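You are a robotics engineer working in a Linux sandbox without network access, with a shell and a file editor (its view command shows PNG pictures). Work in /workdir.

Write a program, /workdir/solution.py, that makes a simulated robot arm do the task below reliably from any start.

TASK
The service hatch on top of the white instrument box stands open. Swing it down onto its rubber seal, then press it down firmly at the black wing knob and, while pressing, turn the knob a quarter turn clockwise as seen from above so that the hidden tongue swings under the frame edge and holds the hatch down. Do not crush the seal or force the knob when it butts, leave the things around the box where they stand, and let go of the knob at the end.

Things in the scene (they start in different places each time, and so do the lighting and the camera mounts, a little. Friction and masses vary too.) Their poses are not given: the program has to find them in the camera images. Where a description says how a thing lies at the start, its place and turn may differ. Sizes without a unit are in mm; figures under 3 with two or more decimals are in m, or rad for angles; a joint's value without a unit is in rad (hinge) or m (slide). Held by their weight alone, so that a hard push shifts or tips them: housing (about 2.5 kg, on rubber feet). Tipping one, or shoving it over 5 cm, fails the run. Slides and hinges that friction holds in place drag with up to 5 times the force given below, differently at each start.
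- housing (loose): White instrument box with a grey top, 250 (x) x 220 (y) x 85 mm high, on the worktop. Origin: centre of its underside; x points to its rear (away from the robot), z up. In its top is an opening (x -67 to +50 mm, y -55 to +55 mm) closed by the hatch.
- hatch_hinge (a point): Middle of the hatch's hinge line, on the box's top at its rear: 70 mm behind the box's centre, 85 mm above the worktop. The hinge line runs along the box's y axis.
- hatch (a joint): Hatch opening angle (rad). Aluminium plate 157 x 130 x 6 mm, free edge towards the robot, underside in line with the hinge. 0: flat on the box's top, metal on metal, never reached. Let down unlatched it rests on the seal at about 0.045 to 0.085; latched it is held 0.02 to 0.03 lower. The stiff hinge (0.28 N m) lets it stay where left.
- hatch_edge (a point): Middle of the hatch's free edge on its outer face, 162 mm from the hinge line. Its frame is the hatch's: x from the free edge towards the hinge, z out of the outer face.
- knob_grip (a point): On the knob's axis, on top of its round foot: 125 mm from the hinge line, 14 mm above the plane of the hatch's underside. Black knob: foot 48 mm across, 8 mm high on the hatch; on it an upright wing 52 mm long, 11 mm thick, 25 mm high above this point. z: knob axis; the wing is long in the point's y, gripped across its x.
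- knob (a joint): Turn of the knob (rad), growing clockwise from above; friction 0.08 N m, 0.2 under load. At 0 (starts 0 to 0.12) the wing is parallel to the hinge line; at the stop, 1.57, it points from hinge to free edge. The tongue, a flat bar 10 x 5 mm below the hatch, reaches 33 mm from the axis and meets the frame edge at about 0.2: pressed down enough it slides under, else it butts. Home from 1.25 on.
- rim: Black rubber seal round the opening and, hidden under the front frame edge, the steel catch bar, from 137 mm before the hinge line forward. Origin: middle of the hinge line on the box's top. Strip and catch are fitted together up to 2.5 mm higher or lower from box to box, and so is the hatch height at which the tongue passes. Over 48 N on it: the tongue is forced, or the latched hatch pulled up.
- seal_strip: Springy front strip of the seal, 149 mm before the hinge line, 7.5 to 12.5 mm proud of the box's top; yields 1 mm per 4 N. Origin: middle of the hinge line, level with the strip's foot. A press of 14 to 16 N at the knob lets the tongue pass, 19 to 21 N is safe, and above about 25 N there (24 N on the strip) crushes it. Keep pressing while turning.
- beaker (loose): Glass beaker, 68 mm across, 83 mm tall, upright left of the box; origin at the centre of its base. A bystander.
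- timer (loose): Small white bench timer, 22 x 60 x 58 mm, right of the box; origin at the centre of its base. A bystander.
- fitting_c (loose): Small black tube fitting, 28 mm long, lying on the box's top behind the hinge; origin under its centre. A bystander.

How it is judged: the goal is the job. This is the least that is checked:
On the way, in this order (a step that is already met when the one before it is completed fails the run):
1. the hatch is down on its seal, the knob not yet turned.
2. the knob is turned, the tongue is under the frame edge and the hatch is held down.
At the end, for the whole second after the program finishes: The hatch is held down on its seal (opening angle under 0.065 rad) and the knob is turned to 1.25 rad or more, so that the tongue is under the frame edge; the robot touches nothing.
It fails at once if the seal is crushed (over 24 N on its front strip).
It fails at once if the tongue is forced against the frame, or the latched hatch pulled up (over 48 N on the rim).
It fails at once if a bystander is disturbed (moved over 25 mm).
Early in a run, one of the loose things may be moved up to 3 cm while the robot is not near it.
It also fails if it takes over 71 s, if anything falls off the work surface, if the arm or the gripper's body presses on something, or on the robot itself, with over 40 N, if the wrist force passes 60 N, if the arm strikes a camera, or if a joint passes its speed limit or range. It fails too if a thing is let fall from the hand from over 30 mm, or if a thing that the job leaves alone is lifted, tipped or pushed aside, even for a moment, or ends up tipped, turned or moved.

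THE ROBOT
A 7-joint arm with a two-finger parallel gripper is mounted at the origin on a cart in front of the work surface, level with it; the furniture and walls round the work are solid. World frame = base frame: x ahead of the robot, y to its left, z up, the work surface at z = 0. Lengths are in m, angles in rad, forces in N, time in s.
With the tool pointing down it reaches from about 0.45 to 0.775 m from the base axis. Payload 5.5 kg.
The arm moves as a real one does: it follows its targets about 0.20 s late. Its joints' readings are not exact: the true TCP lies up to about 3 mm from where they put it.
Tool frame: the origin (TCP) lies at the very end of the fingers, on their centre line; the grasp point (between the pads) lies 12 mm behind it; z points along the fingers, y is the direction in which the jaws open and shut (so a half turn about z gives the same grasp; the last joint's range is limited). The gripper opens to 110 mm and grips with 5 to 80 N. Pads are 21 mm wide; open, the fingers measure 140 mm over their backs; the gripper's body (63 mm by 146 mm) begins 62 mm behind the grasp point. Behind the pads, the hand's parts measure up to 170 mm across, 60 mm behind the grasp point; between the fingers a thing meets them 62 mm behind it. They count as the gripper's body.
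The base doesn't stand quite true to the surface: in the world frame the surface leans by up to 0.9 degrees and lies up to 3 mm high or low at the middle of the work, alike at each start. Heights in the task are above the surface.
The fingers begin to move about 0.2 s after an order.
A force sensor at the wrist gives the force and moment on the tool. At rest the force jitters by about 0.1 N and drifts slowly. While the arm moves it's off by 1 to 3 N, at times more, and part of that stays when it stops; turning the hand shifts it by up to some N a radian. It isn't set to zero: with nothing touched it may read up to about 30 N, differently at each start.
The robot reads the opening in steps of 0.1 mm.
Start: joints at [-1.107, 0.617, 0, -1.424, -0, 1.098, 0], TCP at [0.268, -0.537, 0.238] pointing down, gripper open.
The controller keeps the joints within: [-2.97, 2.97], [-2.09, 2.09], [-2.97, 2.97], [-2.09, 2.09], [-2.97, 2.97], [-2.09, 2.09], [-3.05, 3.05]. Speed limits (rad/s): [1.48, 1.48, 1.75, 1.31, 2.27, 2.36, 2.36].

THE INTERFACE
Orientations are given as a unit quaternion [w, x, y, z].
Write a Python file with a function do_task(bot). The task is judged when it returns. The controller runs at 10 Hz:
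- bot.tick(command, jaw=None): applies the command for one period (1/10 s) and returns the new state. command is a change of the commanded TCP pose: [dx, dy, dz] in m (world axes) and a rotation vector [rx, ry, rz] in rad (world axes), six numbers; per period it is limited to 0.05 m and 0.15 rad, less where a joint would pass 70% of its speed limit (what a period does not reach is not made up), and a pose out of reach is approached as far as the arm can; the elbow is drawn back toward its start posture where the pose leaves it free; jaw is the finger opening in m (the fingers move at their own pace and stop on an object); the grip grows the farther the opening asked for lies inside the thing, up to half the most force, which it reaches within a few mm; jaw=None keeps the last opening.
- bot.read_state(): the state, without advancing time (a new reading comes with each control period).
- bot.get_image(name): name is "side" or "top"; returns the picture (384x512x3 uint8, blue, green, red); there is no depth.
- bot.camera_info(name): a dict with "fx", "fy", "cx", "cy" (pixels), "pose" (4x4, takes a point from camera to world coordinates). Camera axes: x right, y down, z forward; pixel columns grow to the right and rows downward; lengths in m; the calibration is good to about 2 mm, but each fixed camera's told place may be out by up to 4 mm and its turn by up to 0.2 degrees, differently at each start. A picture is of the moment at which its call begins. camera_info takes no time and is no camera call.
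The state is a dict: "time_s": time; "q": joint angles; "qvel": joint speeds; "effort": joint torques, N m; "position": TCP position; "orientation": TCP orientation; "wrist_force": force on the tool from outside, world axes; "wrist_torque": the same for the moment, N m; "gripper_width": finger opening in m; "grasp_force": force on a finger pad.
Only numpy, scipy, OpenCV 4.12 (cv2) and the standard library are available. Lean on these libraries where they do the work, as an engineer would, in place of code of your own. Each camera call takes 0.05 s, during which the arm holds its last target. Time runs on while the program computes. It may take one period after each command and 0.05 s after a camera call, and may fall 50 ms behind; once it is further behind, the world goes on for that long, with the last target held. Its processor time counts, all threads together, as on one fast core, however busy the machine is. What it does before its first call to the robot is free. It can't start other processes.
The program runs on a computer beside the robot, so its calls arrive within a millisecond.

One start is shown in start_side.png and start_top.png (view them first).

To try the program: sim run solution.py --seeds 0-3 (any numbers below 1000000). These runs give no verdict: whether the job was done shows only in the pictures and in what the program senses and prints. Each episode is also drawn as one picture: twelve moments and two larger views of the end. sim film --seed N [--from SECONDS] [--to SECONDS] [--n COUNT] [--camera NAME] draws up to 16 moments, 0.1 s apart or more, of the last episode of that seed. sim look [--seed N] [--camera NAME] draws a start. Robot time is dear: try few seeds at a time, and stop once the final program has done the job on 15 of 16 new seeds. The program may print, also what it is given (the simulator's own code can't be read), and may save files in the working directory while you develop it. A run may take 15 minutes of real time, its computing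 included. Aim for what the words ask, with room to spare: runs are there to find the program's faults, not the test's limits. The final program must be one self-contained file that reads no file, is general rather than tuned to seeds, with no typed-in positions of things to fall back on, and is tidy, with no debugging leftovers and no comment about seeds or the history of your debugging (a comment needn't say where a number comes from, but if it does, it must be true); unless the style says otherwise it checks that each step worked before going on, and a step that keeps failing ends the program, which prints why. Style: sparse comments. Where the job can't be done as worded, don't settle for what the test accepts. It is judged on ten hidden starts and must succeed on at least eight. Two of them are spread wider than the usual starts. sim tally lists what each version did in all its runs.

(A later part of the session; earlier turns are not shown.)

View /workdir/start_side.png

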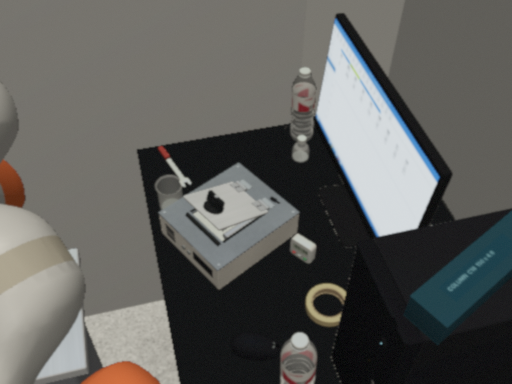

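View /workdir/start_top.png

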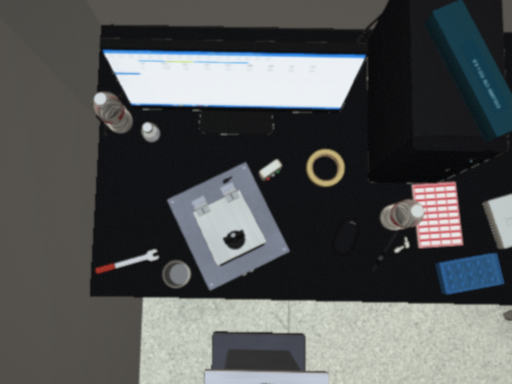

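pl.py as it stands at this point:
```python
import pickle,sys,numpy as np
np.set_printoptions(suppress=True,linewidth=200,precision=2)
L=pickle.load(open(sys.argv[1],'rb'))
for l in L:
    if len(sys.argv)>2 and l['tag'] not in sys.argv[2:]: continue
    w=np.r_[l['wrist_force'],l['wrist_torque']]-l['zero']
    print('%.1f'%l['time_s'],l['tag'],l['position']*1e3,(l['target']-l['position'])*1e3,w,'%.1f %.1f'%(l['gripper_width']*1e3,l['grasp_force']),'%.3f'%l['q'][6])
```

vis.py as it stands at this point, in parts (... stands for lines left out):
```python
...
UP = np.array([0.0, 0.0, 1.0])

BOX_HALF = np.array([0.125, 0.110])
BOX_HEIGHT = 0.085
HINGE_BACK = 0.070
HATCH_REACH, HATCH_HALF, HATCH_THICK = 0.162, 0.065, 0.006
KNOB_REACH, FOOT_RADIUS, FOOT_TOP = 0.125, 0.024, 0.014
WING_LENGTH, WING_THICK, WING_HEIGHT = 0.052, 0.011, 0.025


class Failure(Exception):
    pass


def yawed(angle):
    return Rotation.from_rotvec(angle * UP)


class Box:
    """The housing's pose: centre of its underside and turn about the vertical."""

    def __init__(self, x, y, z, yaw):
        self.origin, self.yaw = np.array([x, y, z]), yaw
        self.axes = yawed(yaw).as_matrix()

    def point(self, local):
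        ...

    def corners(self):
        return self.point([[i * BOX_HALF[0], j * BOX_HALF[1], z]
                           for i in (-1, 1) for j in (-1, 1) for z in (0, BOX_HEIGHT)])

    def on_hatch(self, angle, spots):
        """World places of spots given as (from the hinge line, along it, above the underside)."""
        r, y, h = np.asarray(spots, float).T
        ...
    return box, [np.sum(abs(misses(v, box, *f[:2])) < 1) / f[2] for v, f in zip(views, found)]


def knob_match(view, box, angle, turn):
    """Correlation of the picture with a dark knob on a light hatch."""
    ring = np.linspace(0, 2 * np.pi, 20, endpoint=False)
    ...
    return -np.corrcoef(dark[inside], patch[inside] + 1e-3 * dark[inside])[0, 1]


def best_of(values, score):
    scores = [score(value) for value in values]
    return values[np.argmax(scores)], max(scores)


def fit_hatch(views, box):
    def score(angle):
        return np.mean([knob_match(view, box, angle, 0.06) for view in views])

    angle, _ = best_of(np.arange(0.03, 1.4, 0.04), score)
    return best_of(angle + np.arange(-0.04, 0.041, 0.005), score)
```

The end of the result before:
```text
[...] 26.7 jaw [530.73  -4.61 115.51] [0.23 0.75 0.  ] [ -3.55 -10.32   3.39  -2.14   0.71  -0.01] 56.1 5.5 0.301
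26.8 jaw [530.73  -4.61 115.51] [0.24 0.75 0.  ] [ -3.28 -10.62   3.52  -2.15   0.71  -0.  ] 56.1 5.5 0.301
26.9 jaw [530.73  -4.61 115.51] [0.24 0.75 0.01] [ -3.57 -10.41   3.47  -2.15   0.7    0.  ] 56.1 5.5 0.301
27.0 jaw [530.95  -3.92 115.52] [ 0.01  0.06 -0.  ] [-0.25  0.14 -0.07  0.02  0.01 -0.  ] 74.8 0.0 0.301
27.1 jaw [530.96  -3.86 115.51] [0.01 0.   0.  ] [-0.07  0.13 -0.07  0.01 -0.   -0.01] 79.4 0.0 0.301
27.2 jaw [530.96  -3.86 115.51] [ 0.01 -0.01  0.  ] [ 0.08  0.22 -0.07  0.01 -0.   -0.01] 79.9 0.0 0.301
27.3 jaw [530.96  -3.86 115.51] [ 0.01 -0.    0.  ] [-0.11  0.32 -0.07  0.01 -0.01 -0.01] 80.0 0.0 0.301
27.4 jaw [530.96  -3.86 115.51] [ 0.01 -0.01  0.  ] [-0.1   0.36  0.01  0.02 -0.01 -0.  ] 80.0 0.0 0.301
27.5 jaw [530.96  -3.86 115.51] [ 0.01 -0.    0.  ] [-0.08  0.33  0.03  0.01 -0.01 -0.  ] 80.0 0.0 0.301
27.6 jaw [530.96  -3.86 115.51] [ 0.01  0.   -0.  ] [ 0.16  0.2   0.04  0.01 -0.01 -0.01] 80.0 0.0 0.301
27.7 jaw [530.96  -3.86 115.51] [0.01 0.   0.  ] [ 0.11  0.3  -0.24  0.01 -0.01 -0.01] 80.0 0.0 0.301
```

```bash
cd /workdir; python3 - <<'E'
s=open('vis.py').read()
head='''"""Shut the service hatch, press it onto its seal and latch it with the wing knob.

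The cameras give the box's pose and the hatch's angle. The seal's height, the hinge's drag
and the knob's axis are then found by touch. The press is set as a moment about the hinge,
over and above the drag, because only that part reaches the seal.
"""
'''
s=s.replace('''BOX_HEIGHT = 0.085
''','''BOX_HEIGHT, BOX_FEET = 0.085, 0.004
''').replace("for z in (0, BOX_HEIGHT)","for z in (BOX_FEET, BOX_HEIGHT)")
s=s.replace('''0.011, 0.025

''','''0.011, 0.025
SEAL_REACH, SEAL_RATE, SEAL_ANGLE = 0.149, 4000.0, 0.065
KNOB_START, KNOB_HOME, KNOB_STOP = 0.06, 1.25, 1.57

PERIOD = 0.1
PAD_WIDTH = 0.021
SENSOR_BACK = 0.21          # from the TCP to the wrist sensor
TRANSIT_RADIUS, TRANSIT_HEIGHT, HOVER_HEIGHT = 0.50, 0.35, 0.28
PUSH_REACH, PUSH_OPENING = 0.135, 0.080
GIVE = 1.2e-5               # m per N and period, when yielding to side forces
PRESSES = (20.5, 22.0, 23.5)  # N at the knob beyond the hinge's drag, per attempt
TURN_LIMIT = 0.75           # N m
ATTEMPTS = 3

''',1)
s=s.replace('''    def on_hatch(self''','''    def hinge(self):
        return self.point([HINGE_BACK, 0, BOX_HEIGHT])

    def hatch_normal(self, angle):
        return self.axes @ [np.sin(angle), 0, np.cos(angle)]

    def hand(self, angle, turn):
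        """Hand square to the hatch, jaws along the hinge line, then turned clockwise."""
        return Rotation.from_euler("ZYZ", [self.yaw, np.pi + angle, turn])

    def on_hatch(self''')
s=s.replace('''def yawed(angle):
    return Rotation.from_rotvec(angle * UP)


''','').replace("yawed(yaw).as_matrix()","Rotation.from_rotvec(yaw * UP).as_matrix()")
s=s.replace('''def best_of(values, score):
    scores = [score(value) for value in values]
    return values[np.argmax(scores)], max(scores)


''','')
s=s.replace("def knob_match(view, box, angle, turn):","def knob_match(view, box, angle, turn=KNOB_START):")
s=s[:s.index('def fit_hatch')]
body='''def fit_hatch(views, box):
    def score(angle):
        return np.mean([knob_match(view, box, angle) for view in views])

    angle = max(np.arange(0.03, 1.4, 0.04), key=score)
    angle = max(angle + np.arange(-0.04, 0.041, 0.005), key=score)
    return angle, score(angle)


def take_view(bot, name):
    return View(bot.get_image(name), bot.camera_info(name))


def locate(bot):
    views = [take_view(bot, name) for name in CAMERAS]
    box, shares = fit_box(views, search_box(views[0]))
    angle, match = fit_hatch(views, box)
    print(f"box at {box.origin.round(3)}, yaw {box.yaw:.2f}, hatch at {angle:.2f} "
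          f"(outline {np.round(shares, 2)}, knob {match:.2f})")
    if shares[0] < 0.6 or shares[1] < 0.35 or match < 0.7:
        raise Failure("the box and its knob are not recognised in the pictures")
    return box, angle, views[1]


def confirm_unmoved(bot, box, earlier):
    """Compare the silhouette in the side camera, which sees under the hand, with the earlier one."""
    view = take_view(bot, "side")
    view.shift = earlier.shift
    before, ends, _ = outline_points(earlier, box, 3)
    now = outline_points(view, box, 3)[0]
    kept = np.linalg.norm(before[:, None] - now, axis=2).min(1, initial=np.inf) < 1.0
    corners = view.project(box.corners())
    along = corners[ends[kept, 1]] - corners[ends[kept, 0]]
    along /= np.linalg.norm(along, axis=1, keepdims=True)
    # Matches on edges of one direction alone would not rule out a slide along them.
    if np.linalg.eigvalsh(along.T @ along)[0] < 0.1 * len(before):
        raise Failure("the box has moved")


class Arm:
    """Keeps the commanded pose and the force sensor's zero."""

    def __init__(self, bot):
        self.bot, self.state = bot, bot.read_state()
        self.target = self.position
        self.attitude = Rotation.from_quat(np.roll(self.state["orientation"], -1))
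        self.zero = self.reading

    @property
    def position(self):
        return np.array(self.state["position"])

    @property
    def width(self):
        return self.state["gripper_width"]

    @property
    def reading(self):
        return np.r_[self.state["wrist_force"], self.state["wrist_torque"]]

    @property
    def force(self):
        return (self.reading - self.zero)[:3]

    def moment(self, point, axis):
        """Moment that the hand exerts about a line."""
        wrench = self.reading - self.zero
        sensor = self.position - SENSOR_BACK * self.attitude.apply(UP)
        return -(wrench[3:] + np.cross(sensor - point, wrench[:3])) @ axis

    def give(self, normal):
        """One period's yielding to the force across `normal`."""
        return GIVE * (self.force - (self.force @ normal) * normal)

    def step(self, target=None, attitude=None, jaw=None):
        target = self.target if target is None else target
        attitude = self.attitude if attitude is None else attitude
        turn = (attitude * self.attitude.inv()).as_rotvec()
        self.state = self.bot.tick(np.r_[target - self.target, turn], jaw)
        self.target, self.attitude = target, attitude

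    def wait(self, seconds, jaw=None):
        readings = []
        for _ in range(round(seconds / PERIOD)):
            self.step(jaw=jaw)
            readings.append(self.reading)
        return readings

    def tare(self):
        self.zero = np.mean(self.wait(0.8)[-4:], 0)

    def follow(self, path, length, attitude=None, speed=0.2, jaw=None, limit=np.inf):
        """Ease along path(0..1), stopping if the force passes `limit`."""
        start = self.attitude
        turn = np.zeros(3) if attitude is None else (attitude * start.inv()).as_rotvec()
        count = int(np.ceil(1.5 * max(length / speed, np.linalg.norm(turn) / 1.0, 0.2) / PERIOD))
        for s in np.arange(1, count + 1) / count:
            s = s * s * (3 - 2 * s)
            self.step(path(s), Rotation.from_rotvec(s * turn) * start, jaw)
            if np.linalg.norm(self.force) > limit:
                self.step(path(max(s - 0.3, 0)))
                raise Failure("the hand met something on its way")

    def move(self, target, attitude=None, **options):
        start = self.target
        self.follow(lambda s: start + s * (target - start), np.linalg.norm(target - start),
                    attitude, **options)

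    def rise(self, height, **options):
        self.move(np.r_[self.target[:2], max(height, self.target[2])], **options)

    def transit(self, towards, attitude=None):
        """Go round the base, above the things on the desk, to face `towards`."""
        def spot(bearing):
            return np.array([TRANSIT_RADIUS * np.cos(bearing), TRANSIT_RADIUS * np.sin(bearing),
                             TRANSIT_HEIGHT])

        first, last = (np.arctan2(p[1], p[0]) for p in (self.target, towards))
        self.move(spot(first), speed=0.25, jaw=PUSH_OPENING)
        self.follow(lambda s: spot(first + s * (last - first)), TRANSIT_RADIUS * abs(last - first),
                    attitude, speed=0.35)


class Job:
    def __init__(self, bot):
        self.bot, self.arm = bot, Arm(bot)
        self.lookout = self.arm.position
        self.box = None
        self.drag = 0.0
        self.angle, self.turn = SEAL_ANGLE, KNOB_START
        self.presses = iter(PRESSES)

    def run(self):
        self.persist(self.shut_hatch, self.stand_back)
        self.persist(self.take_knob, self.let_go)
        self.persist(self.latch, self.turn_back)
        self.release()

    @staticmethod
    def persist(step, recover):
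        for attempt in range(1, ATTEMPTS + 1):
            try:
                return step()
            except Failure as why:
                if attempt == ATTEMPTS:
                    raise Failure(f"{step.__name__} keeps failing: {why}") from why
                print(f"{step.__name__}: {why}; trying again")
                recover()

    def closing_moment(self):
        return self.arm.moment(self.box.hinge(), -self.box.axes[:, 1])

    def press_force(self):
        return (self.closing_moment() - self.drag) / KNOB_REACH

    def knob_point(self, angle, above=0.0):
        return self.box.on_hatch(angle, [KNOB_REACH, 0, FOOT_TOP + above])

    def push_point(self, angle):
        """TCP with the near edges of the upright fingers on the hatch, astride the knob."""
        return (self.box.on_hatch(angle, [PUSH_REACH, 0, HATCH_THICK])
                + self.box.axes[:, 0] * PAD_WIDTH / 2)

    def stand_back(self):
        self.arm.rise(HOVER_HEIGHT)
        self.arm.transit(self.lookout)
        self.arm.wait(0.4)

    def shut_hatch(self):
        arm = self.arm
        self.box, angle, view = locate(self.bot)
        angle += 0.15
        start, upright = self.push_point(angle), self.box.hand(0, 0)
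        arm.transit(start, upright)
        arm.move(np.r_[start[:2], HOVER_HEIGHT])
        arm.tare()
        confirm_unmoved(self.bot, self.box, view)
        arm.move(start, speed=0.1, limit=12)
        arm.tare()
        confirm_unmoved(self.bot, self.box, view)
        self.swing_down(angle)

    def swing_down(self, angle):
        """Push along the hatch's arc until the seal pushes back."""
        arm, slip, moments = self.arm, np.zeros(3), []
        while len(moments) < 14 or moments[-1] < np.median(moments[5:13]) + 0.5:
            slow = angle < 0.19
            angle -= 0.003 if slow else 0.018
            slip += arm.give(self.box.hatch_normal(angle))
            arm.step(self.push_point(angle) + slip)
            if slow:
                moments.append(self.closing_moment())
            if np.linalg.norm(arm.force) > 26:
                raise Failure("the hatch is blocked")
            if angle < -0.03:
                raise Failure("the seal was not felt")
        arm.wait(0.4)
        drag, load, height = np.median(moments[5:-5]), self.closing_moment(), arm.position[2]
        arm.move(arm.target + 0.016 * UP, speed=0.04)
        arm.wait(0.4)
        self.drag = drag - self.closing_moment()

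        squeeze = (load - drag) / (SEAL_RATE * SEAL_REACH ** 2)
        error = height - self.push_point(SEAL_ANGLE - squeeze)[2]
        print(f"on the seal {error * 1e3:+.1f} mm from the expected height, "
              f"hinge drag {self.drag:.2f} N m")
        if abs(error) > 0.009:
            raise Failure("the hatch stopped away from its seal")
        self.box.origin[2] += error

    def feel_wing(self, size):
        """Close the jaws slowly until one touches the wing, and correct the box's place by it."""
        arm = self.arm
        arm.tare()
        axis, jaw = arm.attitude.apply([0, 1, 0]), arm.width
        while abs(arm.force @ axis) < 1.2 and arm.state["grasp_force"] < 1.0:
            jaw -= 0.0007
            if jaw < size - 0.005:
                raise Failure("the wing is not between the fingers")
            arm.step(jaw=jaw)
        push, width = arm.force @ axis, arm.width
        wing = arm.position + axis * np.sign(push) * max(width - size, 0) / 2
        offset = (wing - self.knob_point(SEAL_ANGLE, 0.006)) @ axis
        print(f"wing felt {offset * 1e3:+.1f} mm off")
        self.box.origin += offset * axis
        return width

    def take_knob(self):
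        arm, box = self.arm, self.box
        arm.move(self.knob_point(SEAL_ANGLE, 0.006), box.hand(SEAL_ANGLE, 0), speed=0.05,
                 jaw=PUSH_OPENING, limit=10)
        width = self.feel_wing(WING_LENGTH)
        arm.wait(0.2, jaw=width + 0.008)

        clear = self.knob_point(SEAL_ANGLE, WING_HEIGHT + 0.010)
        arm.move(clear, speed=0.08)
        arm.move(clear, self.grip(SEAL_ANGLE, KNOB_START))
        arm.wait(0.4, jaw=0.040)
        arm.zero = arm.reading
        arm.move(self.knob_point(SEAL_ANGLE, 0.006), speed=0.03, limit=10)
        self.feel_wing(WING_THICK)
        arm.move(self.knob_point(SEAL_ANGLE, 0.003), speed=0.02, jaw=WING_THICK + 0.004)
        arm.tare()

        # The fingertips go down onto the knob's foot, so that the press does not rely on friction.
        self.angle = SEAL_ANGLE + 0.003 / KNOB_REACH
        while arm.force[2] < 1.5:
            self.angle -= 0.0016
            if self.angle < SEAL_ANGLE - 0.04:
                raise Failure("the knob's foot was not felt")
            arm.step(self.knob_point(self.angle))
        for jaw in np.r_[np.linspace(0.013, 0.009, 8), np.linspace(0.008, 0.002, 7)]:
            self.hold(jaw)
        self.check_grip()

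    def grip(self, angle, turn):
        return self.box.hand(angle, turn - np.pi / 2)

    def hold(self, jaw=None):
        """One period on the knob at the present angle and turn, yielding to side forces."""
        self.box.origin += self.arm.give(self.box.hatch_normal(self.angle))
        self.arm.step(self.knob_point(self.angle), self.grip(self.angle, self.turn), jaw)

    def check_grip(self):
        if abs(self.arm.width - WING_THICK) > 0.003 or self.arm.state["grasp_force"] < 10:
            raise Failure("the wing is not held squarely")

    def press(self, wanted):
        rate = SEAL_RATE * SEAL_REACH ** 2 / KNOB_REACH
        errors = []
        while len(errors) < 4 or abs(np.mean(errors[-4:])) > 0.4 or abs(errors[-1]) > 0.8:
            errors.append(wanted - self.press_force())
            self.angle -= np.clip(0.15 * errors[-1] / rate, -0.002, 0.002)
            if self.angle < SEAL_ANGLE - 0.048 or len(errors) > 60:
                raise Failure("the press does not settle at the wanted force")
            self.hold()
        print(f"pressing with {self.press_force():.1f} N beyond the drag, "
              f"{(SEAL_ANGLE - self.angle) * KNOB_REACH * 1e3:.1f} mm below first touch")

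    def latch(self):
        """Press, then turn at that depth: the force reading drifts as the hand turns."""
        self.press(next(self.presses))
        torques = []
        while self.turn < KNOB_STOP:
            careful = self.turn < 0.40 or self.turn > 1.45
            self.turn += 0.012 if careful else 0.035
            self.hold()
            torques.append(self.arm.moment(self.arm.position, -self.box.hatch_normal(self.angle)))
            if self.turn > 1.45 and torques[-1] > np.median(torques[-15:]) + 0.15:
                break
            if torques[-1] > TURN_LIMIT:
                if self.turn > KNOB_HOME + 0.15:
                    break
                raise Failure(f"the knob butts at {self.turn:.2f} rad")
        for _ in range(4):
            self.hold()
        self.check_grip()
        print(f"knob turned to {self.turn:.2f} rad with at most {max(torques):.2f} N m")

    def turn_back(self):
        for self.turn in np.linspace(self.turn, KNOB_START, int(self.turn / 0.04) + 2)[1:]:
            self.hold()
        for _ in range(4):
            self.hold()

    def release(self):
        """Ease off the press and feel how far the hatch follows."""
        arm = self.arm
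        arm.wait(0.5, jaw=WING_THICK + 0.002)
        trace = []
        while self.angle < SEAL_ANGLE + 0.01:
            self.angle += 0.002
            self.hold()
            trace.append((arm.position[2], arm.force[2]))
        height, force = np.transpose(trace)
        parted = height[np.argmax(force < np.mean(force[-3:]) + 1.5)]
        held = (self.knob_point(SEAL_ANGLE)[2] - parted) / KNOB_REACH
        print(f"the hatch stays {held:.3f} rad below first touch")
        if held < 0.01:
            raise Failure("the hatch came up again")

    def let_go(self):
        arm = self.arm
        arm.wait(0.4, jaw=arm.width + 0.006)
        arm.move(arm.target + 0.045 * UP, speed=0.08)


def do_task(bot):
    job = Job(bot)
    try:
        job.run()
        print("the hatch is latched")
    except Failure as why:
        print(f"giving up: {why}")
    job.let_go()
    job.arm.wait(0.5)
'''
open('solution.py','w').write(head+s+body)
E
cat > mk.py <<'E'
# dev wrapper: logs every tick; optional overrides as argv
import sys
s=open('solution.py').read()
s+='\n'+'\n'.join(sys.argv[1:])+'''
_do=do_task
def do_task(bot):
    import pickle,sys,hashlib
    LOG=[];IM=[];st=Arm.step;tv=take_view
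    def step(self,*a,**k):
        st(self,*a,**k)
        f=sys._getframe(1);job=None
        while f and not(isinstance(f.f_locals.get('self'),Job) and f.f_code.co_name!='hold'): f=f.f_back
        e={}
        if f:
            j=f.f_locals['self']
            if j.box is not None: e=dict(press=j.press_force(),angle=j.angle,turn=j.turn)
        LOG.append(dict(self.state,target=self.target,zero=self.zero.copy(),tag=f.f_code.co_name if f else '',**e))
    Arm.step=step
    def take(bot,n):
        v=tv(bot,n);IM.append((n,v.grey.astype(np.uint8),bot.camera_info(n)));return v
    globals()['take_view']=take
    h=hashlib.md5(np.array(bot.camera_info('side')['pose']).tobytes()).hexdigest()[:6]
    try:_do(bot)
    finally:
        Arm.step=st;globals()['take_view']=tv
        pickle.dump(LOG,open(f'/workdir/data/log_{h}.pkl','wb'));pickle.dump(IM,open(f'/workdir/data/im_{h}.pkl','wb'));print('log',h)
'''
open('dev.py','w').write(s)
E
cat > pl.py <<'E'
import pickle,sys,numpy as np
np.set_printoptions(suppress=True,linewidth=200,precision=2)
L=pickle.load(open(f'data/log_{sys.argv[1]}.pkl','rb'))
for l in L:
    if len(sys.argv)>2 and l['tag'] not in sys.argv[2:]: continue
    w=np.r_[l['wrist_force'],l['wrist_torque']]-l['zero']
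    print('%.1f'%l['time_s'],l['tag'][:6],l['position']*1e3,w[:3].round(1),w[3:],'w%.1f g%.1f'%(l['gripper_width']*1e3,l['grasp_force']),'P%.1f a%.4f t%.2f'%(l.get('press',0),l.get('angle',0),l.get('turn',0)))
E
python3 mk.py; sim run dev.py --seeds 0
```

```text
seed 0: ran (52.09 s, 0.39 s of it while the program computed)
  peaks (forces smoothed over 0.04 s; joint_speed as a share of its limit): {'wrist_N': 24.69, 'joint_speed': 0.37}
  printed:
    box at [ 0.582 -0.021  0.001], yaw -0.31, hatch at 0.63 (outline [0.99 0.88], knob 0.97)
    on the seal +1.1 mm from the expected height, hinge drag 0.56 N m
    wing felt -2.0 mm off
    wing felt +3.4 mm off
    pressing with 20.0 N beyond the drag, 4.9 mm below first touch
    knob turned to 1.58 rad with at most 0.23 N m
    the hatch stays 0.028 rad below first touch
    the hatch is latched
    log e63e80
seed 0 drawn, picture: /workdir/pics/film_14_0.png
1 run
```

View /workdir/pics/film_14_0.png

```bash
cd /workdir; python3 pl.py e63e80 | awk '$1>31.5'
```

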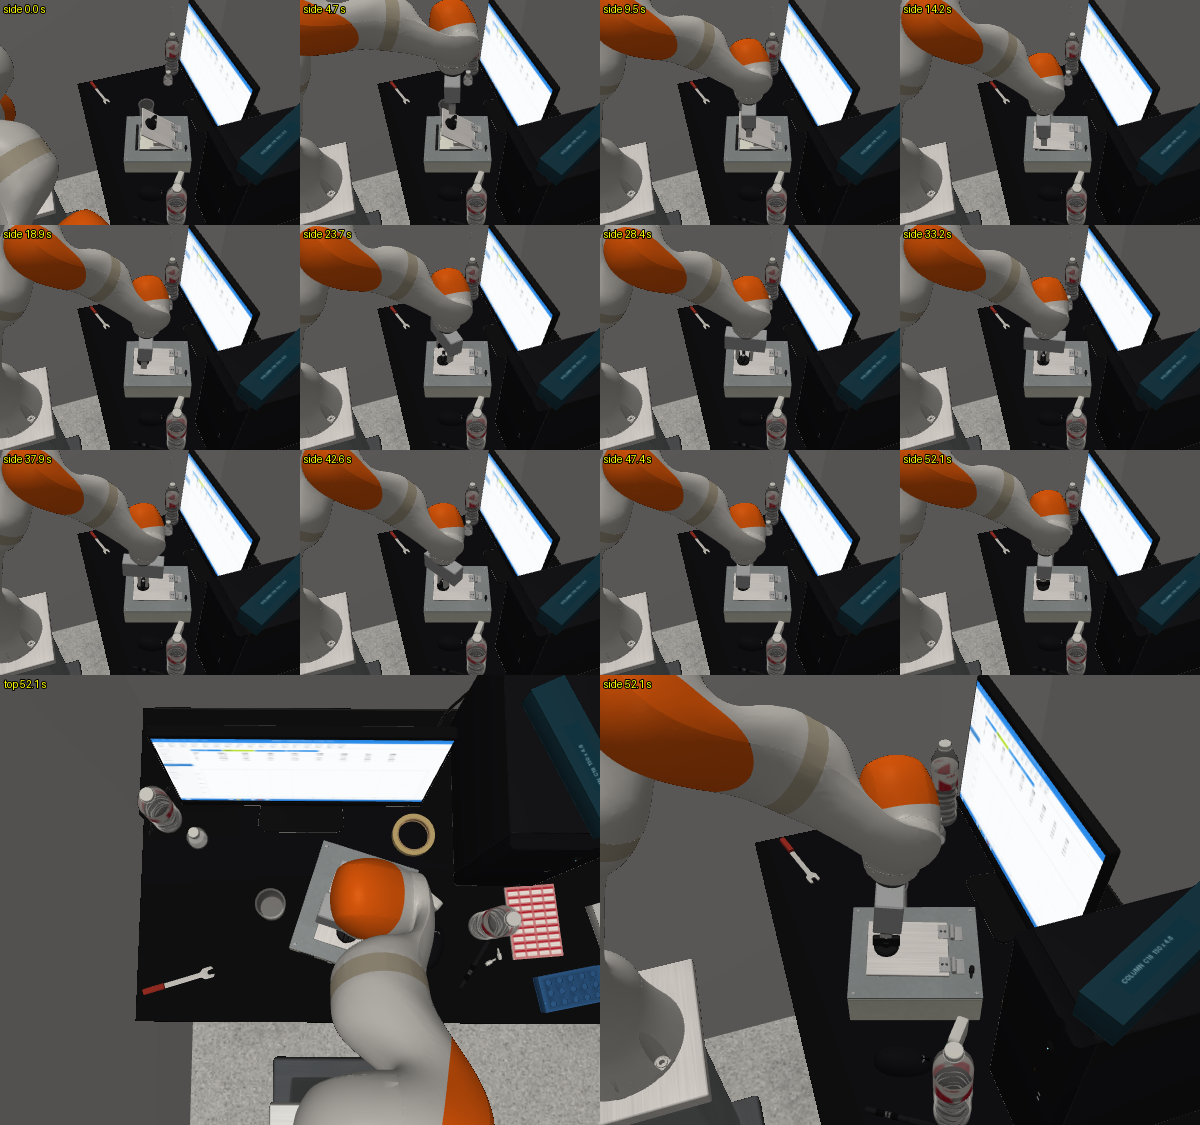

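```text
31.6 take_k [526.87  -5.93 112.49] [-0.3 -0.   0.2] [ 0.    0.01 -0.  ] w15.1 g0.0 P-4.9 a0.0650 t0.06
31.7 take_k [526.7   -5.87 112.35] [-0.3  0.1  0.2] [-0.  0. -0.] w15.1 g0.0 P-4.9 a0.0650 t0.06
31.8 take_k [526.63  -5.84 112.29] [-0.3 -0.   0.2] [-0.01  0.    0.  ] w15.1 g0.0 P-4.8 a0.0650 t0.06
31.9 take_k [526.6   -5.84 112.27] [-0.1  0.   0.2] [-0. -0.  0.] w15.1 g0.0 P-4.4 a0.0650 t0.06
32.0 take_k [526.59  -5.83 112.26] [ 0.  -0.3  0.3] [-0.01 -0.01  0.  ] w15.1 g0.0 P-4.1 a0.0650 t0.06
32.1 take_k [526.59  -5.83 112.26] [-0.  -0.2  0.1] [-0.01 -0.   -0.  ] w15.1 g0.0 P-4.4 a0.0650 t0.06
32.2 take_k [526.59  -5.83 112.26] [-0.2 -0.1  0.3] [-0.01  0.01  0.  ] w15.1 g0.0 P-4.6 a0.0650 t0.06
32.3 take_k [526.6   -5.83 112.25] [-0. -0. -0.] [-0.    0.02 -0.01] w15.1 g0.0 P-4.4 a0.0874 t0.06
32.4 take_k [526.72  -5.87 112.16] [-0.   0.2  0.3] [ 0.    0.   -0.01] w15.1 g0.0 P-4.4 a0.0858 t0.06
32.5 take_k [526.83  -5.9  112.  ] [ 0.   0.3 -0. ] [ 0.01  0.01 -0.  ] w15.1 g0.0 P-4.6 a0.0842 t0.06
32.6 take_k [526.83  -5.91 111.82] [-0.2 -0.4  0. ] [-0.    0.    0.01] w15.1 g0.0 P-4.6 a0.0826 t0.06
32.7 take_k [526.82  -5.9  111.62] [-0.4 -0.2  0.2] [-0.    0.01 -0.  ] w15.1 g0.0 P-4.8 a0.0810 t0.06
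32.8 take_k [526.79  -5.89 111.43] [-0.4 -0.3  0.5] [-0.    0.01  0.  ] w15.1 g0.0 P-4.6 a0.0794 t0.06
32.9 take_k [526.75  -5.88 111.23] [-0.3 -0.2  0.3] [-0.    0.01 -0.  ] w15.1 g0.0 P-4.6 a0.0778 t0.06
33.0 take_k [526.72  -5.87 111.04] [-0.3 -0.2  0.1] [0.01 0.02 0.  ] w15.1 g0.0 P-4.7 a0.0762 t0.06
33.1 take_k [526.68  -5.86 110.84] [-0.1  0.1  0.3] [0.   0.01 0.  ] w15.1 g0.0 P-4.4 a0.0746 t0.06
33.2 take_k [526.65  -5.85 110.64] [0.2 0.1 0.4] [-0.    0.01 -0.  ] w15.1 g0.0 P-3.8 a0.0730 t0.06
33.3 take_k [526.61  -5.83 110.44] [-0.1  0.2  0.2] [ 0.01  0.01 -0.  ] w15.1 g0.0 P-4.6 a0.0714 t0.06
33.4 take_k [526.57  -5.82 110.24] [-0.2  0.4  0.3] [ 0.    0.01 -0.  ] w15.1 g0.0 P-4.7 a0.0698 t0.06
33.5 take_k [526.54  -5.81 110.05] [-0.1  0.3  0.2] [ 0.01  0.01 -0.01] w15.1 g0.0 P-4.6 a0.0682 t0.06
33.6 take_k [526.5   -5.8  109.85] [0.1 0.3 0.2] [ 0. -0.  0.] w15.1 g0.0 P-4.4 a0.0666 t0.06
33.7 take_k [526.47  -5.79 109.65] [-0.2  0.3 -0.2] [ 0.   -0.   -0.01] w15.1 g0.0 P-5.2 a0.0650 t0.06
33.8 take_k [526.44  -5.78 109.45] [-0.  -0.1  0.2] [ 0.01  0.01 -0.  ] w15.1 g0.0 P-4.3 a0.0634 t0.06
33.9 take_k [526.4   -5.77 109.25] [-0.  -0.2  0.3] [-0.01  0.01 -0.  ] w15.1 g0.0 P-4.1 a0.0618 t0.06
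34.0 take_k [526.37  -5.75 109.06] [ 0.  -0.3  0. ] [-0. -0. -0.] w15.1 g0.0 P-4.3 a0.0602 t0.06
34.1 take_k [526.33  -5.74 108.86] [0.  0.  0.1] [-0.    0.01 -0.  ] w15.1 g0.0 P-4.3 a0.0586 t0.06
34.2 take_k [526.31  -5.74 108.66] [-0.1 -0.1 -0. ] [-0.01  0.   -0.  ] w15.1 g0.0 P-4.7 a0.0570 t0.06
34.3 take_k [526.27  -5.73 108.46] [-0.1 -0.  -0. ] [ 0.  0. -0.] w15.1 g0.0 P-4.6 a0.0554 t0.06
34.4 take_k [526.25  -5.72 108.27] [-0.1 -0.2  1. ] [-0.03 -0.01 -0.  ] w15.1 g0.6 P-3.7 a0.0538 t0.06
34.5 take_k [526.27  -5.72 108.14] [-0.2 -0.1  4.3] [-0.08  0.06 -0.01] w14.9 g2.1 P-0.6 a0.0522 t0.06
34.6 take_k [526.29  -5.74 108.02] [-1.1 -0.6  7.3] [-0.11  0.2  -0.01] w14.9 g3.6 P1.8 a0.0522 t0.06
34.7 take_k [526.29  -5.74 107.93] [-1.3 -0.6  7.9] [-0.17  0.2  -0.01] w14.9 g3.7 P1.9 a0.0522 t0.06
34.8 take_k [526.59  -5.84 107.93] [ 3.6 -1.6  3.9] [-0.41 -0.71  0.01] w13.2 g2.0 P-0.2 a0.0522 t0.06
34.9 take_k [526.55  -5.81 107.9 ] [ 3.2 -1.4  3.9] [-0.36 -0.66  0.02] w12.6 g2.0 P-0.5 a0.0522 t0.06
35.0 take_k [526.57  -5.82 107.89] [ 3.7 -1.6  3.4] [-0.34 -0.69  0.02] w11.9 g1.9 P-0.1 a0.0522 t0.06
35.1 take_k [526.58  -5.83 107.88] [ 3.6 -1.8  3.7] [-0.35 -0.67  0.03] w11.4 g2.0 P0.2 a0.0522 t0.06
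35.2 take_k [526.66  -5.85 107.88] [ 3.5 -1.5  3.2] [-0.36 -0.81  0.13] w11.0 g14.0 P-1.6 a0.0522 t0.06
35.3 take_k [526.69  -5.85 107.88] [ 3.  -1.3  3.4] [-0.35 -0.81  0.21] w10.9 g32.6 P-2.5 a0.0522 t0.06
35.4 take_k [526.69  -5.85 107.87] [ 2.5 -1.2  3.7] [-0.3  -0.7   0.21] w10.9 g40.0 P-2.2 a0.0522 t0.06
35.5 take_k [526.7   -5.85 107.87] [ 2.2 -1.1  4.1] [-0.27 -0.61  0.21] w10.9 g40.0 P-1.6 a0.0522 t0.06
35.6 take_k [526.71  -5.86 107.87] [ 1.7 -1.   4.4] [-0.23 -0.54  0.21] w10.9 g40.0 P-1.7 a0.0522 t0.06
35.7 take_k [526.72  -5.86 107.86] [ 1.6 -0.8  4.8] [-0.21 -0.5   0.21] w10.9 g40.0 P-1.2 a0.0522 t0.06
35.8 take_k [526.72  -5.87 107.86] [ 1.3 -0.4  5. ] [-0.18 -0.45  0.22] w10.9 g40.0 P-1.4 a0.0522 t0.06
35.9 take_k [526.73  -5.87 107.86] [ 1.1 -0.5  5.1] [-0.17 -0.42  0.21] w10.9 g40.0 P-1.2 a0.0522 t0.06
36.0 take_k [526.73  -5.87 107.86] [ 0.8 -0.5  5.2] [-0.15 -0.38  0.21] w10.9 g40.0 P-1.4 a0.0522 t0.06
36.1 press [526.77  -5.88 107.85] [ 1.  -0.4  5.6] [-0.14 -0.37  0.21] w10.9 g40.0 P-0.7 a0.0502 t0.06
36.2 press [526.77  -5.89 107.79] [ 0.5 -0.5  9. ] [-0.18 -0.24  0.22] w10.9 g40.1 P2.6 a0.0482 t0.06
36.3 press [526.78  -5.88 107.7 ] [-0.3 -0.6 12.8] [-0.14  0.02  0.22] w10.9 g40.1 P6.8 a0.0462 t0.06
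36.4 press [526.75  -5.88 107.52] [-0.7 -0.7 13.7] [-0.14  0.09  0.23] w10.9 g40.0 P7.7 a0.0442 t0.06
36.5 press [526.72  -5.87 107.31] [-1.  -0.7 14.7] [-0.13  0.13  0.22] w10.9 g40.0 P8.3 a0.0422 t0.06
36.6 press [526.69  -5.86 107.09] [-0.9 -0.3 16.1] [-0.12  0.17  0.23] w10.9 g40.0 P10.0 a0.0402 t0.06
36.7 press [526.66  -5.86 106.86] [-0.9 -0.1 16.6] [-0.1   0.2   0.22] w10.9 g40.0 P10.6 a0.0382 t0.06
36.8 press [526.63  -5.84 106.64] [-1.1 -0.3 17.8] [-0.1   0.23  0.22] w10.9 g40.0 P11.8 a0.0362 t0.06
36.9 press [526.6   -5.84 106.42] [-1.  -0.5 19. ] [-0.1   0.25  0.22] w10.9 g40.0 P13.4 a0.0344 t0.06
37.0 press [526.56  -5.83 106.21] [-0.8 -0.4 19.9] [-0.11  0.27  0.23] w10.9 g40.0 P14.7 a0.0329 t0.06
37.1 press [526.54  -5.82 106.02] [-1.  -0.6 20.7] [-0.11  0.29  0.23] w10.9 g40.0 P15.4 a0.0316 t0.06
37.2 press [526.51  -5.81 105.86] [-0.9 -0.8 21.5] [-0.1   0.3   0.23] w10.9 g40.0 P16.7 a0.0306 t0.06
37.3 press [526.49  -5.81 105.72] [-1.1 -0.8 22.1] [-0.1   0.3   0.22] w10.9 g40.0 P16.9 a0.0297 t0.06
37.4 press [526.47  -5.81 105.61] [-1.1 -1.1 22.3] [-0.1   0.31  0.22] w10.9 g40.0 P17.3 a0.0290 t0.06
37.5 press [526.46  -5.81 105.51] [-1.  -1.  22.8] [-0.08  0.3   0.22] w10.9 g40.0 P17.9 a0.0283 t0.06
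37.6 press [526.44  -5.81 105.43] [-0.7 -0.8 23.3] [-0.07  0.28  0.22] w10.9 g40.0 P18.7 a0.0277 t0.06
37.7 press [526.42  -5.81 105.36] [-0.8 -0.7 23.5] [-0.05  0.28  0.22] w10.9 g40.0 P18.7 a0.0274 t0.06
37.8 press [526.41  -5.81 105.3 ] [-0.8 -0.6 24. ] [-0.04  0.26  0.22] w10.9 g40.0 P19.0 a0.0270 t0.06
37.9 press [526.4   -5.81 105.26] [-0.5 -0.4 24.2] [-0.03  0.25  0.22] w10.9 g40.0 P19.5 a0.0267 t0.06
38.0 press [526.39  -5.81 105.22] [-0.5 -0.3 24. ] [-0.    0.23  0.22] w10.9 g40.0 P19.3 a0.0265 t0.06
38.1 press [526.38  -5.81 105.19] [-0.4 -0.3 24.2] [-0.    0.22  0.22] w10.9 g40.0 P19.5 a0.0262 t0.06
38.2 press [526.38  -5.81 105.16] [-0.3 -0.5 24.2] [0.   0.2  0.22] w10.9 g40.0 P19.8 a0.0260 t0.06
38.3 press [526.37  -5.81 105.14] [-0.1 -0.1 24.3] [0.01 0.19 0.22] w10.9 g40.0 P19.8 a0.0259 t0.06
38.4 press [526.36  -5.81 105.12] [-0.  -0.4 24.3] [0.01 0.16 0.23] w10.9 g40.0 P20.0 a0.0257 t0.06
38.5 press [526.36  -5.81 105.1 ] [-0.  -0.2 24.5] [0.01 0.15 0.22] w10.9 g40.0 P20.0 a0.0256 t0.06
38.6 press [526.36  -5.81 105.09] [ 0.3 -0.5 24.5] [0.01 0.13 0.22] w10.9 g40.0 P20.6 a0.0255 t0.06
38.7 press [526.35  -5.81 105.07] [ 0.1 -0.3 24.3] [0.02 0.13 0.21] w10.9 g40.0 P20.0 a0.0255 t0.06
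38.8 latch [526.35  -5.8  105.07] [ 0.2 -0.4 24.6] [0.04 0.13 0.22] w10.9 g40.0 P20.5 a0.0255 t0.07
38.9 latch [526.35  -5.79 105.07] [ 0.2 -0.1 24.6] [0.09 0.11 0.22] w10.9 g40.0 P20.3 a0.0255 t0.08
39.0 latch [526.35  -5.79 105.07] [ 0.1  0.8 24.5] [0.1  0.11 0.22] w10.9 g40.0 P19.4 a0.0255 t0.10
39.1 latch [526.34  -5.8  105.07] [-0.1  1.  24.6] [0.1  0.11 0.23] w10.9 g40.0 P19.2 a0.0255 t0.11
39.2 latch [526.34  -5.79 105.07] [-0.3  0.6 24. ] [0.08 0.1  0.23] w10.9 g40.0 P18.4 a0.0255 t0.12
39.3 latch [526.33  -5.79 105.07] [-0.1 -0.  24.3] [0.04 0.09 0.23] w10.9 g40.0 P19.3 a0.0255 t0.13
39.4 latch [526.33  -5.78 105.07] [ 0.   0.3 24.6] [0.04 0.08 0.22] w10.9 g40.0 P19.4 a0.0255 t0.14
39.5 latch [526.32  -5.79 105.07] [-0.2 -0.1 24.3] [0.02 0.07 0.23] w10.9 g40.0 P18.8 a0.0255 t0.16
39.6 latch [526.32  -5.79 105.07] [ 0.2  0.1 24.6] [0.   0.07 0.22] w10.9 g40.0 P19.7 a0.0255 t0.17
39.7 latch [526.32  -5.79 105.08] [ 0.5 -0.1 24.4] [-0.    0.04  0.22] w10.9 g40.0 P19.9 a0.0255 t0.18
39.8 latch [526.32  -5.79 105.08] [-0.2 -0.3 24.4] [-0.01  0.02  0.23] w10.9 g40.0 P18.6 a0.0255 t0.19
39.9 latch [526.32  -5.79 105.07] [ 0.3 -0.3 24.6] [-0.01 -0.01  0.22] w10.9 g40.0 P19.5 a0.0255 t0.20
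40.0 latch [526.32  -5.79 105.08] [ 0.8 -0.  23.9] [-0.02 -0.02  0.23] w10.9 g40.0 P19.3 a0.0255 t0.22
40.1 latch [526.32  -5.8  105.07] [ 0.1 -0.2 23.7] [-0.03 -0.03  0.23] w10.9 g40.0 P18.0 a0.0255 t0.23
40.2 latch [526.32  -5.79 105.08] [ 0.8 -0.3 24.3] [-0.03 -0.04  0.22] w10.9 g40.0 P19.7 a0.0255 t0.24
40.3 latch [526.32  -5.79 105.08] [ 0.3  0.1 24. ] [-0.05 -0.05  0.23] w10.9 g40.0 P18.2 a0.0255 t0.25
40.4 latch [526.33  -5.79 105.08] [ 0.1 -0.1 24.2] [-0.04 -0.08  0.22] w10.9 g40.0 P17.9 a0.0255 t0.26
40.5 latch [526.33  -5.8  105.08] [ 0.9 -0.3 24. ] [-0.04 -0.07  0.22] w10.9 g40.0 P19.5 a0.0255 t0.28
40.6 latch [526.33  -5.8  105.08] [ 0.8 -0.1 23.9] [-0.04 -0.09  0.22] w10.9 g40.0 P18.7 a0.0255 t0.29
40.7 latch [526.33  -5.8  105.08] [ 0.7 -0.6 24.5] [-0.05 -0.1   0.22] w10.9 g40.0 P19.4 a0.0255 t0.30
40.8 latch [526.34  -5.8  105.08] [ 0.5 -0.2 24.1] [-0.05 -0.1   0.22] w10.9 g40.0 P18.3 a0.0255 t0.31
40.9 latch [526.33  -5.8  105.08] [ 0.3  0.1 24.1] [-0.06 -0.1   0.21] w10.9 g40.0 P17.9 a0.0255 t0.32
41.0 latch [526.34  -5.81 105.08] [ 0.4 -0.6 24.2] [-0.05 -0.12  0.22] w10.9 g40.0 P18.4 a0.0255 t0.34
41.1 latch [526.34  -5.81 105.09] [ 0.5 -0.6 24.4] [-0.07 -0.13  0.22] w10.9 g40.0 P18.7 a0.0255 t0.35
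41.2 latch [526.34  -5.81 105.08] [ 0.8 -0.5 23.9] [-0.08 -0.15  0.21] w10.9 g40.0 P18.5 a0.0255 t0.36
41.3 latch [526.35  -5.81 105.09] [ 0.9 -0.4 24.1] [-0.07 -0.16  0.22] w10.9 g40.0 P18.6 a0.0255 t0.37
41.4 latch [526.35  -5.82 105.08] [ 1.1 -0.1 24. ] [-0.06 -0.17  0.21] w10.9 g40.0 P18.9 a0.0255 t0.38
41.5 latch [526.35  -5.82 105.09] [ 0.7 -0.  23.5] [-0.05 -0.16  0.22] w10.9 g40.0 P17.6 a0.0255 t0.40
41.6 latch [526.35  -5.82 105.09] [ 0.5 -0.5 23.8] [-0.06 -0.17  0.22] w10.9 g40.0 P17.8 a0.0255 t0.41
41.7 latch [526.36  -5.82 105.08] [ 0.4 -0.3 23.8] [-0.05 -0.17  0.21] w10.9 g40.0 P17.6 a0.0255 t0.44
41.8 latch [526.36  -5.83 105.09] [ 0.2 -0.2 24.2] [-0.07 -0.18  0.22] w10.9 g40.0 P17.3 a0.0255 t0.48
41.9 latch [526.37  -5.83 105.09] [ 0.2 -0.2 24.1] [-0.08 -0.21  0.23] w10.9 g40.0 P17.1 a0.0255 t0.51
42.0 latch [526.37  -5.84 105.09] [ 1.  -0.4 23.9] [-0.1  -0.24  0.22] w10.9 g40.0 P18.1 a0.0255 t0.55
42.1 latch [526.37  -5.84 105.09] [ 0.9 -0.4 23.9] [-0.13 -0.26  0.21] w10.9 g40.0 P17.6 a0.0255 t0.58
42.2 latch [526.38  -5.85 105.09] [ 1.6 -0.3 23.9] [-0.14 -0.29  0.23] w10.9 g40.0 P18.6 a0.0255 t0.62
42.3 latch [526.39  -5.86 105.09] [ 1.3 -0.8 24.3] [-0.16 -0.27  0.21] w10.9 g40.0 P18.7 a0.0255 t0.65
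42.4 latch [526.39  -5.87 105.09] [ 0.7 -0.4 24.4] [-0.16 -0.28  0.22] w10.9 g40.0 P17.6 a0.0255 t0.69
42.5 latch [526.4   -5.88 105.1 ] [ 0.3 -1.1 24.4] [-0.18 -0.29  0.21] w10.9 g40.0 P17.1 a0.0255 t0.72
42.6 latch [526.41  -5.89 105.09] [ 0.8 -0.8 24.2] [-0.2  -0.3   0.21] w10.9 g40.0 P17.6 a0.0255 t0.76
42.7 latch [526.41  -5.89 105.1 ] [ 1.3 -0.2 24.7] [-0.2  -0.32  0.21] w10.9 g40.1 P18.3 a0.0255 t0.79
42.8 latch [526.42  -5.9  105.1 ] [ 1.  -0.7 24.3] [-0.21 -0.32  0.2 ] w10.9 g40.1 P17.8 a0.0255 t0.83
42.9 latch [526.42  -5.92 105.1 ] [ 0.9 -0.1 24.1] [-0.24 -0.32  0.2 ] w10.9 g40.1 P16.8 a0.0255 t0.86
43.0 latch [526.43  -5.92 105.1 ] [ 1.   0.1 24.4] [-0.24 -0.33  0.2 ] w10.9 g40.1 P17.2 a0.0255 t0.90
43.1 latch [526.43  -5.93 105.1 ] [ 0.7 -0.7 24.8] [-0.28 -0.33  0.2 ] w10.9 g40.1 P17.5 a0.0255 t0.93
43.2 latch [526.44  -5.94 105.1 ] [ 0.7 -0.1 24.7] [-0.29 -0.34  0.2 ] w10.9 g40.1 P16.9 a0.0255 t0.97
43.3 latch [526.44  -5.94 105.1 ] [ 0.5 -1.6 25. ] [-0.31 -0.35  0.19] w10.9 g40.1 P17.5 a0.0255 t1.00
43.4 latch [526.45  -5.96 105.1 ] [ 0.7 -0.5 24. ] [-0.35 -0.35  0.19] w10.9 g40.1 P16.3 a0.0255 t1.04
43.5 latch [526.45  -5.97 105.1 ] [ 0.8 -0.5 24.6] [-0.36 -0.36  0.19] w10.9 g40.1 P16.9 a0.0255 t1.07
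43.6 latch [526.45  -5.97 105.1 ] [ 0.7 -0.7 24. ] [-0.37 -0.38  0.18] w10.9 g40.1 P16.0 a0.0255 t1.11
43.7 latch [526.45  -5.98 105.1 ] [ 0.8 -1.  24.8] [-0.38 -0.38  0.19] w10.9 g40.1 P17.2 a0.0255 t1.14
43.8 latch [526.45  -5.99 105.1 ] [ 0.7 -1.  25. ] [-0.41 -0.4   0.19] w10.9 g40.1 P16.8 a0.0255 t1.18
43.9 latch [526.46  -6.   105.1 ] [ 0.3 -0.8 24.7] [-0.43 -0.4   0.19] w10.9 g40.1 P15.9 a0.0255 t1.21
44.0 latch [526.46  -6.01 105.1 ] [ 0.3 -1.7 25.1] [-0.44 -0.42  0.19] w10.9 g40.1 P16.6 a0.0255 t1.25
44.1 latch [526.45  -6.02 105.1 ] [ 0.6 -0.6 24. ] [-0.44 -0.42  0.19] w10.9 g40.1 P15.3 a0.0255 t1.28
44.2 latch [526.45  -6.04 105.1 ] [ 1.5 -0.3 24.3] [-0.44 -0.44  0.18] w10.9 g40.1 P16.8 a0.0255 t1.32
44.3 latch [526.45  -6.05 105.09] [ 0.7 -0.3 23.9] [-0.46 -0.46  0.19] w10.9 g40.1 P14.9 a0.0255 t1.35
44.4 latch [526.45  -6.06 105.09] [-0.  -0.8 23.6] [-0.5  -0.46  0.19] w10.9 g40.1 P13.5 a0.0255 t1.39
44.5 latch [526.45  -6.06 105.08] [ 1.  -0.6 23.5] [-0.51 -0.48  0.18] w10.9 g40.1 P14.9 a0.0255 t1.42
44.6 latch [526.45  -6.07 105.08] [ 1.5 -1.2 24.3] [-0.54 -0.48  0.17] w10.9 g40.0 P16.8 a0.0255 t1.46
44.7 latch [526.45  -6.08 105.08] [ 0.7 -0.8 23.1] [-0.55 -0.49  0.17] w10.9 g40.0 P14.0 a0.0255 t1.47
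44.8 latch [526.45  -6.17 105.07] [ 0.6 -1.7 22.9] [-0.71 -0.48  0.17] w10.9 g40.0 P13.9 a0.0255 t1.48
44.9 latch [526.47  -6.11 105.06] [ 1.2 -1.  23.3] [-0.61 -0.56  0.18] w10.9 g40.0 P14.4 a0.0255 t1.49
45.0 latch [526.47  -6.12 105.07] [ 1.2 -1.  22.6] [-0.61 -0.57  0.17] w10.9 g40.0 P13.7 a0.0255 t1.51
45.1 latch [526.48  -6.13 105.07] [ 0.7 -1.3 22.5] [-0.59 -0.58  0.16] w10.9 g40.0 P12.8 a0.0255 t1.52
45.2 latch [526.48  -6.13 105.06] [ 0.9 -1.2 22.6] [-0.58 -0.57  0.16] w10.9 g40.0 P13.4 a0.0255 t1.53
45.3 latch [526.48  -6.14 105.06] [ 0.4 -0.  22.5] [-0.55 -0.58  0.17] w10.9 g40.0 P11.7 a0.0255 t1.54
45.4 latch [526.48  -6.14 105.06] [ 0.7 -0.5 22.5] [-0.55 -0.58  0.17] w10.9 g40.0 P12.5 a0.0255 t1.55
45.5 latch [526.48  -6.14 105.05] [ 0.7 -1.  22.4] [-0.55 -0.58  0.16] w10.9 g40.0 P12.8 a0.0255 t1.57
45.6 latch [526.48  -6.15 105.05] [ 0.9 -0.5 22.4] [-0.56 -0.58  0.17] w10.9 g40.0 P12.8 a0.0255 t1.58
45.7 latch [526.48  -6.15 105.05] [ 0.4 -0.4 22.4] [-0.52 -0.62  0.22] w10.9 g40.0 P11.7 a0.0255 t1.58
45.8 latch [526.49  -6.13 105.05] [ 0.8 -0.1 22.4] [-0.48 -0.64  0.39] w10.9 g40.1 P12.1 a0.0255 t1.58
45.9 latch [526.49  -6.12 105.05] [ 0.9 -0.1 22.1] [-0.45 -0.64  0.45] w10.9 g40.2 P12.0 a0.0255 t1.58
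46.0 latch [526.49  -6.12 105.04] [ 0.8  0.2 22.1] [-0.43 -0.65  0.48] w10.9 g40.2 P11.7 a0.0255 t1.58
46.1 releas [526.49  -6.11 105.04] [ 1.  0. 22.] [-0.42 -0.65  0.49] w10.9 g40.2 P12.1 a0.0255 t1.58
46.2 releas [526.49  -6.11 105.04] [ 0.9  0.1 21.9] [-0.42 -0.65  0.49] w10.9 g40.2 P11.9 a0.0255 t1.58
46.3 releas [526.53  -5.66 104.99] [ 4.5  7.7 17.9] [ 1.25 -0.9   0.02] w12.7 g14.3 P12.2 a0.0255 t1.58
46.4 releas [526.56  -5.58 104.99] [ 4.   7.4 17.9] [ 1.2  -0.87 -0.04] w12.8 g12.5 P11.6 a0.0255 t1.58
46.5 releas [526.56  -5.58 104.99] [ 4.4  7.8 17.6] [ 1.27 -0.9  -0.03] w12.8 g12.4 P11.8 a0.0255 t1.58
46.6 releas [526.54  -5.57 104.99] [ 4.4  7.8 17.4] [ 1.25 -0.91 -0.03] w13.0 g12.3 P11.4 a0.0275 t1.58
46.7 releas [526.53  -5.55 105.05] [ 4.4  7.4 14.6] [ 1.2  -0.96 -0.01] w13.0 g11.3 P8.4 a0.0295 t1.58
46.8 releas [526.54  -5.51 105.14] [ 5.1  7.  10.4] [ 1.09 -1.12 -0.  ] w13.0 g9.5 P4.4 a0.0315 t1.58
46.9 releas [526.53  -5.49 105.27] [5.  6.1 7.9] [ 0.97 -1.1  -0.03] w13.0 g5.9 P2.2 a0.0335 t1.58
47.0 releas [526.46  -5.5  105.42] [3.5 4.3 5.2] [ 0.67 -0.82 -0.05] w13.0 g2.8 P-0.6 a0.0355 t1.58
47.1 releas [526.35  -5.54 105.56] [2.1 3.  3.5] [ 0.38 -0.56 -0.07] w13.0 g1.6 P-2.6 a0.0375 t1.58
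47.2 releas [526.25  -5.58 105.71] [1.1 1.7 0.9] [ 0.17 -0.3  -0.09] w13.0 g0.6 P-4.5 a0.0395 t1.58
47.3 releas [526.16  -5.6  105.87] [-0.   0.8 -0.1] [ 0.07 -0.12 -0.09] w13.0 g0.0 P-5.8 a0.0415 t1.58
47.4 releas [526.2   -5.58 106.1 ] [-0.1  0.9  0.3] [ 0.07 -0.13 -0.09] w13.0 g0.0 P-5.7 a0.0435 t1.58
47.5 releas [526.24  -5.57 106.35] [ 0.   0.5 -0.3] [ 0.06 -0.14 -0.1 ] w13.0 g0.0 P-5.9 a0.0455 t1.58
47.6 releas [526.29  -5.57 106.6 ] [-0.   0.6  0.1] [ 0.07 -0.14 -0.09] w13.0 g0.0 P-5.7 a0.0475 t1.58
47.7 releas [526.33  -5.57 106.85] [ 0.1  0.7 -0.1] [ 0.06 -0.14 -0.1 ] w13.0 g0.0 P-5.7 a0.0495 t1.58
47.8 releas [526.36  -5.57 107.09] [-0.   0.7 -0.3] [ 0.06 -0.14 -0.09] w13.0 g0.0 P-6.1 a0.0515 t1.58
47.9 releas [526.4   -5.58 107.34] [ 0.6  0.9 -0. ] [ 0.05 -0.16 -0.09] w13.0 g0.0 P-5.0 a0.0535 t1.58
48.0 releas [526.44  -5.58 107.59] [ 0.5  0.9 -0.2] [ 0.06 -0.16 -0.09] w13.0 g0.0 P-5.3 a0.0555 t1.58
48.1 releas [526.48  -5.58 107.84] [ 0.4  0.7 -0.6] [ 0.06 -0.16 -0.1 ] w13.0 g0.0 P-5.8 a0.0575 t1.58
48.2 releas [526.53  -5.59 108.09] [ 0.2  0.6 -0.4] [ 0.05 -0.15 -0.09] w13.0 g0.0 P-5.9 a0.0595 t1.58
48.3 releas [526.57  -5.6  108.33] [ 0.1  0.6 -0.1] [ 0.05 -0.16 -0.1 ] w13.0 g0.0 P-5.8 a0.0615 t1.58
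48.4 releas [526.62  -5.59 108.58] [ 0.1  0.9 -0.1] [ 0.06 -0.16 -0.1 ] w13.0 g0.0 P-6.1 a0.0635 t1.58
48.5 releas [526.66  -5.6  108.83] [ 0.1  0.9 -0. ] [ 0.05 -0.18 -0.1 ] w13.0 g0.0 P-6.1 a0.0655 t1.58
48.6 releas [526.71  -5.61 109.08] [0.  0.4 0.1] [ 0.05 -0.17 -0.1 ] w13.0 g0.0 P-5.9 a0.0675 t1.58
48.7 releas [526.75  -5.61 109.33] [0.3 0.7 0.1] [ 0.05 -0.18 -0.1 ] w13.0 g0.0 P-5.4 a0.0695 t1.58
48.8 releas [526.79  -5.61 109.57] [-0.1  1.  -0.4] [ 0.06 -0.19 -0.1 ] w13.0 g0.0 P-6.8 a0.0715 t1.58
48.9 releas [526.84  -5.62 109.82] [ 0.2  0.8 -0.2] [ 0.05 -0.19 -0.1 ] w13.0 g0.0 P-6.0 a0.0735 t1.58
49.0 releas [526.88  -5.62 110.07] [ 0.3  0.6 -0. ] [ 0.05 -0.19 -0.11] w13.0 g0.0 P-5.7 a0.0755 t1.58
49.1 let_go [526.93  -5.63 110.3 ] [0.1 0.6 0.2] [ 0.04 -0.19 -0.1 ] w13.0 g0.0 P-5.9 a0.0755 t1.58
49.2 let_go [526.96  -5.64 110.45] [-0.3  1.  -0.1] [ 0.05 -0.19 -0.11] w13.0 g0.0 P-6.9 a0.0755 t1.58
49.3 let_go [526.97  -5.64 110.51] [-0.1  0.9  0.1] [ 0.05 -0.2  -0.11] w18.2 g0.0 P-6.4 a0.0755 t1.58
49.4 let_go [526.97  -5.64 110.54] [-0.1  0.9  0.1] [ 0.05 -0.2  -0.1 ] w18.9 g0.0 P-6.5 a0.0755 t1.58
49.5 let_go [526.96  -5.64 110.6 ] [-0.1  0.7  0.1] [ 0.05 -0.2  -0.11] w19.0 g0.0 P-6.4 a0.0755 t1.58
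49.6 let_go [526.94  -5.63 111.34] [ 0.1  1.5 -0.2] [ 0.04 -0.2  -0.11] w19.0 g0.0 P-6.8 a0.0755 t1.58
49.7 let_go [526.93  -5.63 113.64] [-0.1  0.5 -0.1] [ 0.04 -0.2  -0.1 ] w19.0 g0.0 P-6.4 a0.0755 t1.58
49.8 let_go [526.94  -5.63 117.8 ] [-0.1  1.1 -0.6] [ 0.05 -0.2  -0.11] w19.0 g0.0 P-7.2 a0.0755 t1.58
49.9 let_go [526.97  -5.63 123.51] [ 0.4  1.2 -0.3] [ 0.04 -0.2  -0.1 ] w19.0 g0.0 P-6.1 a0.0755 t1.58
50.0 let_go [527.    -5.63 130.19] [ 0.5  1.1 -0.7] [ 0.06 -0.2  -0.11] w19.0 g0.0 P-6.3 a0.0755 t1.58
50.1 let_go [527.04  -5.62 137.17] [ 1.2  1.6 -0.8] [ 0.05 -0.21 -0.11] w19.0 g0.0 P-5.2 a0.0755 t1.58
50.2 let_go [527.05  -5.63 143.72] [-0.3  0.9  0.4] [ 0.06 -0.19 -0.1 ] w19.0 g0.0 P-6.7 a0.0755 t1.58
50.3 let_go [527.05  -5.63 149.11] [0.6 0.7 0.1] [ 0.04 -0.19 -0.1 ] w19.0 g0.0 P-5.0 a0.0755 t1.58
50.4  [527.05  -5.63 152.68] [0.3 0.7 0. ] [ 0.05 -0.19 -0.1 ] w19.0 g0.0 P0.0 a0.0000 t0.00
50.5  [527.02  -5.63 154.43] [-0.3  0.8 -0.2] [ 0.04 -0.19 -0.1 ] w19.0 g0.0 P0.0 a0.0000 t0.00
50.6  [526.99  -5.63 155.13] [-0.1  0.8 -0.2] [ 0.05 -0.2  -0.1 ] w19.0 g0.0 P0.0 a0.0000 t0.00
50.7  [526.98  -5.63 155.4 ] [ 0.2  0.9 -0.4] [ 0.05 -0.2  -0.1 ] w19.0 g0.0 P0.0 a0.0000 t0.00
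50.8  [526.97  -5.64 155.49] [-0.1  0.6 -0.3] [ 0.05 -0.2  -0.11] w19.0 g0.0 P0.0 a0.0000 t0.00
```

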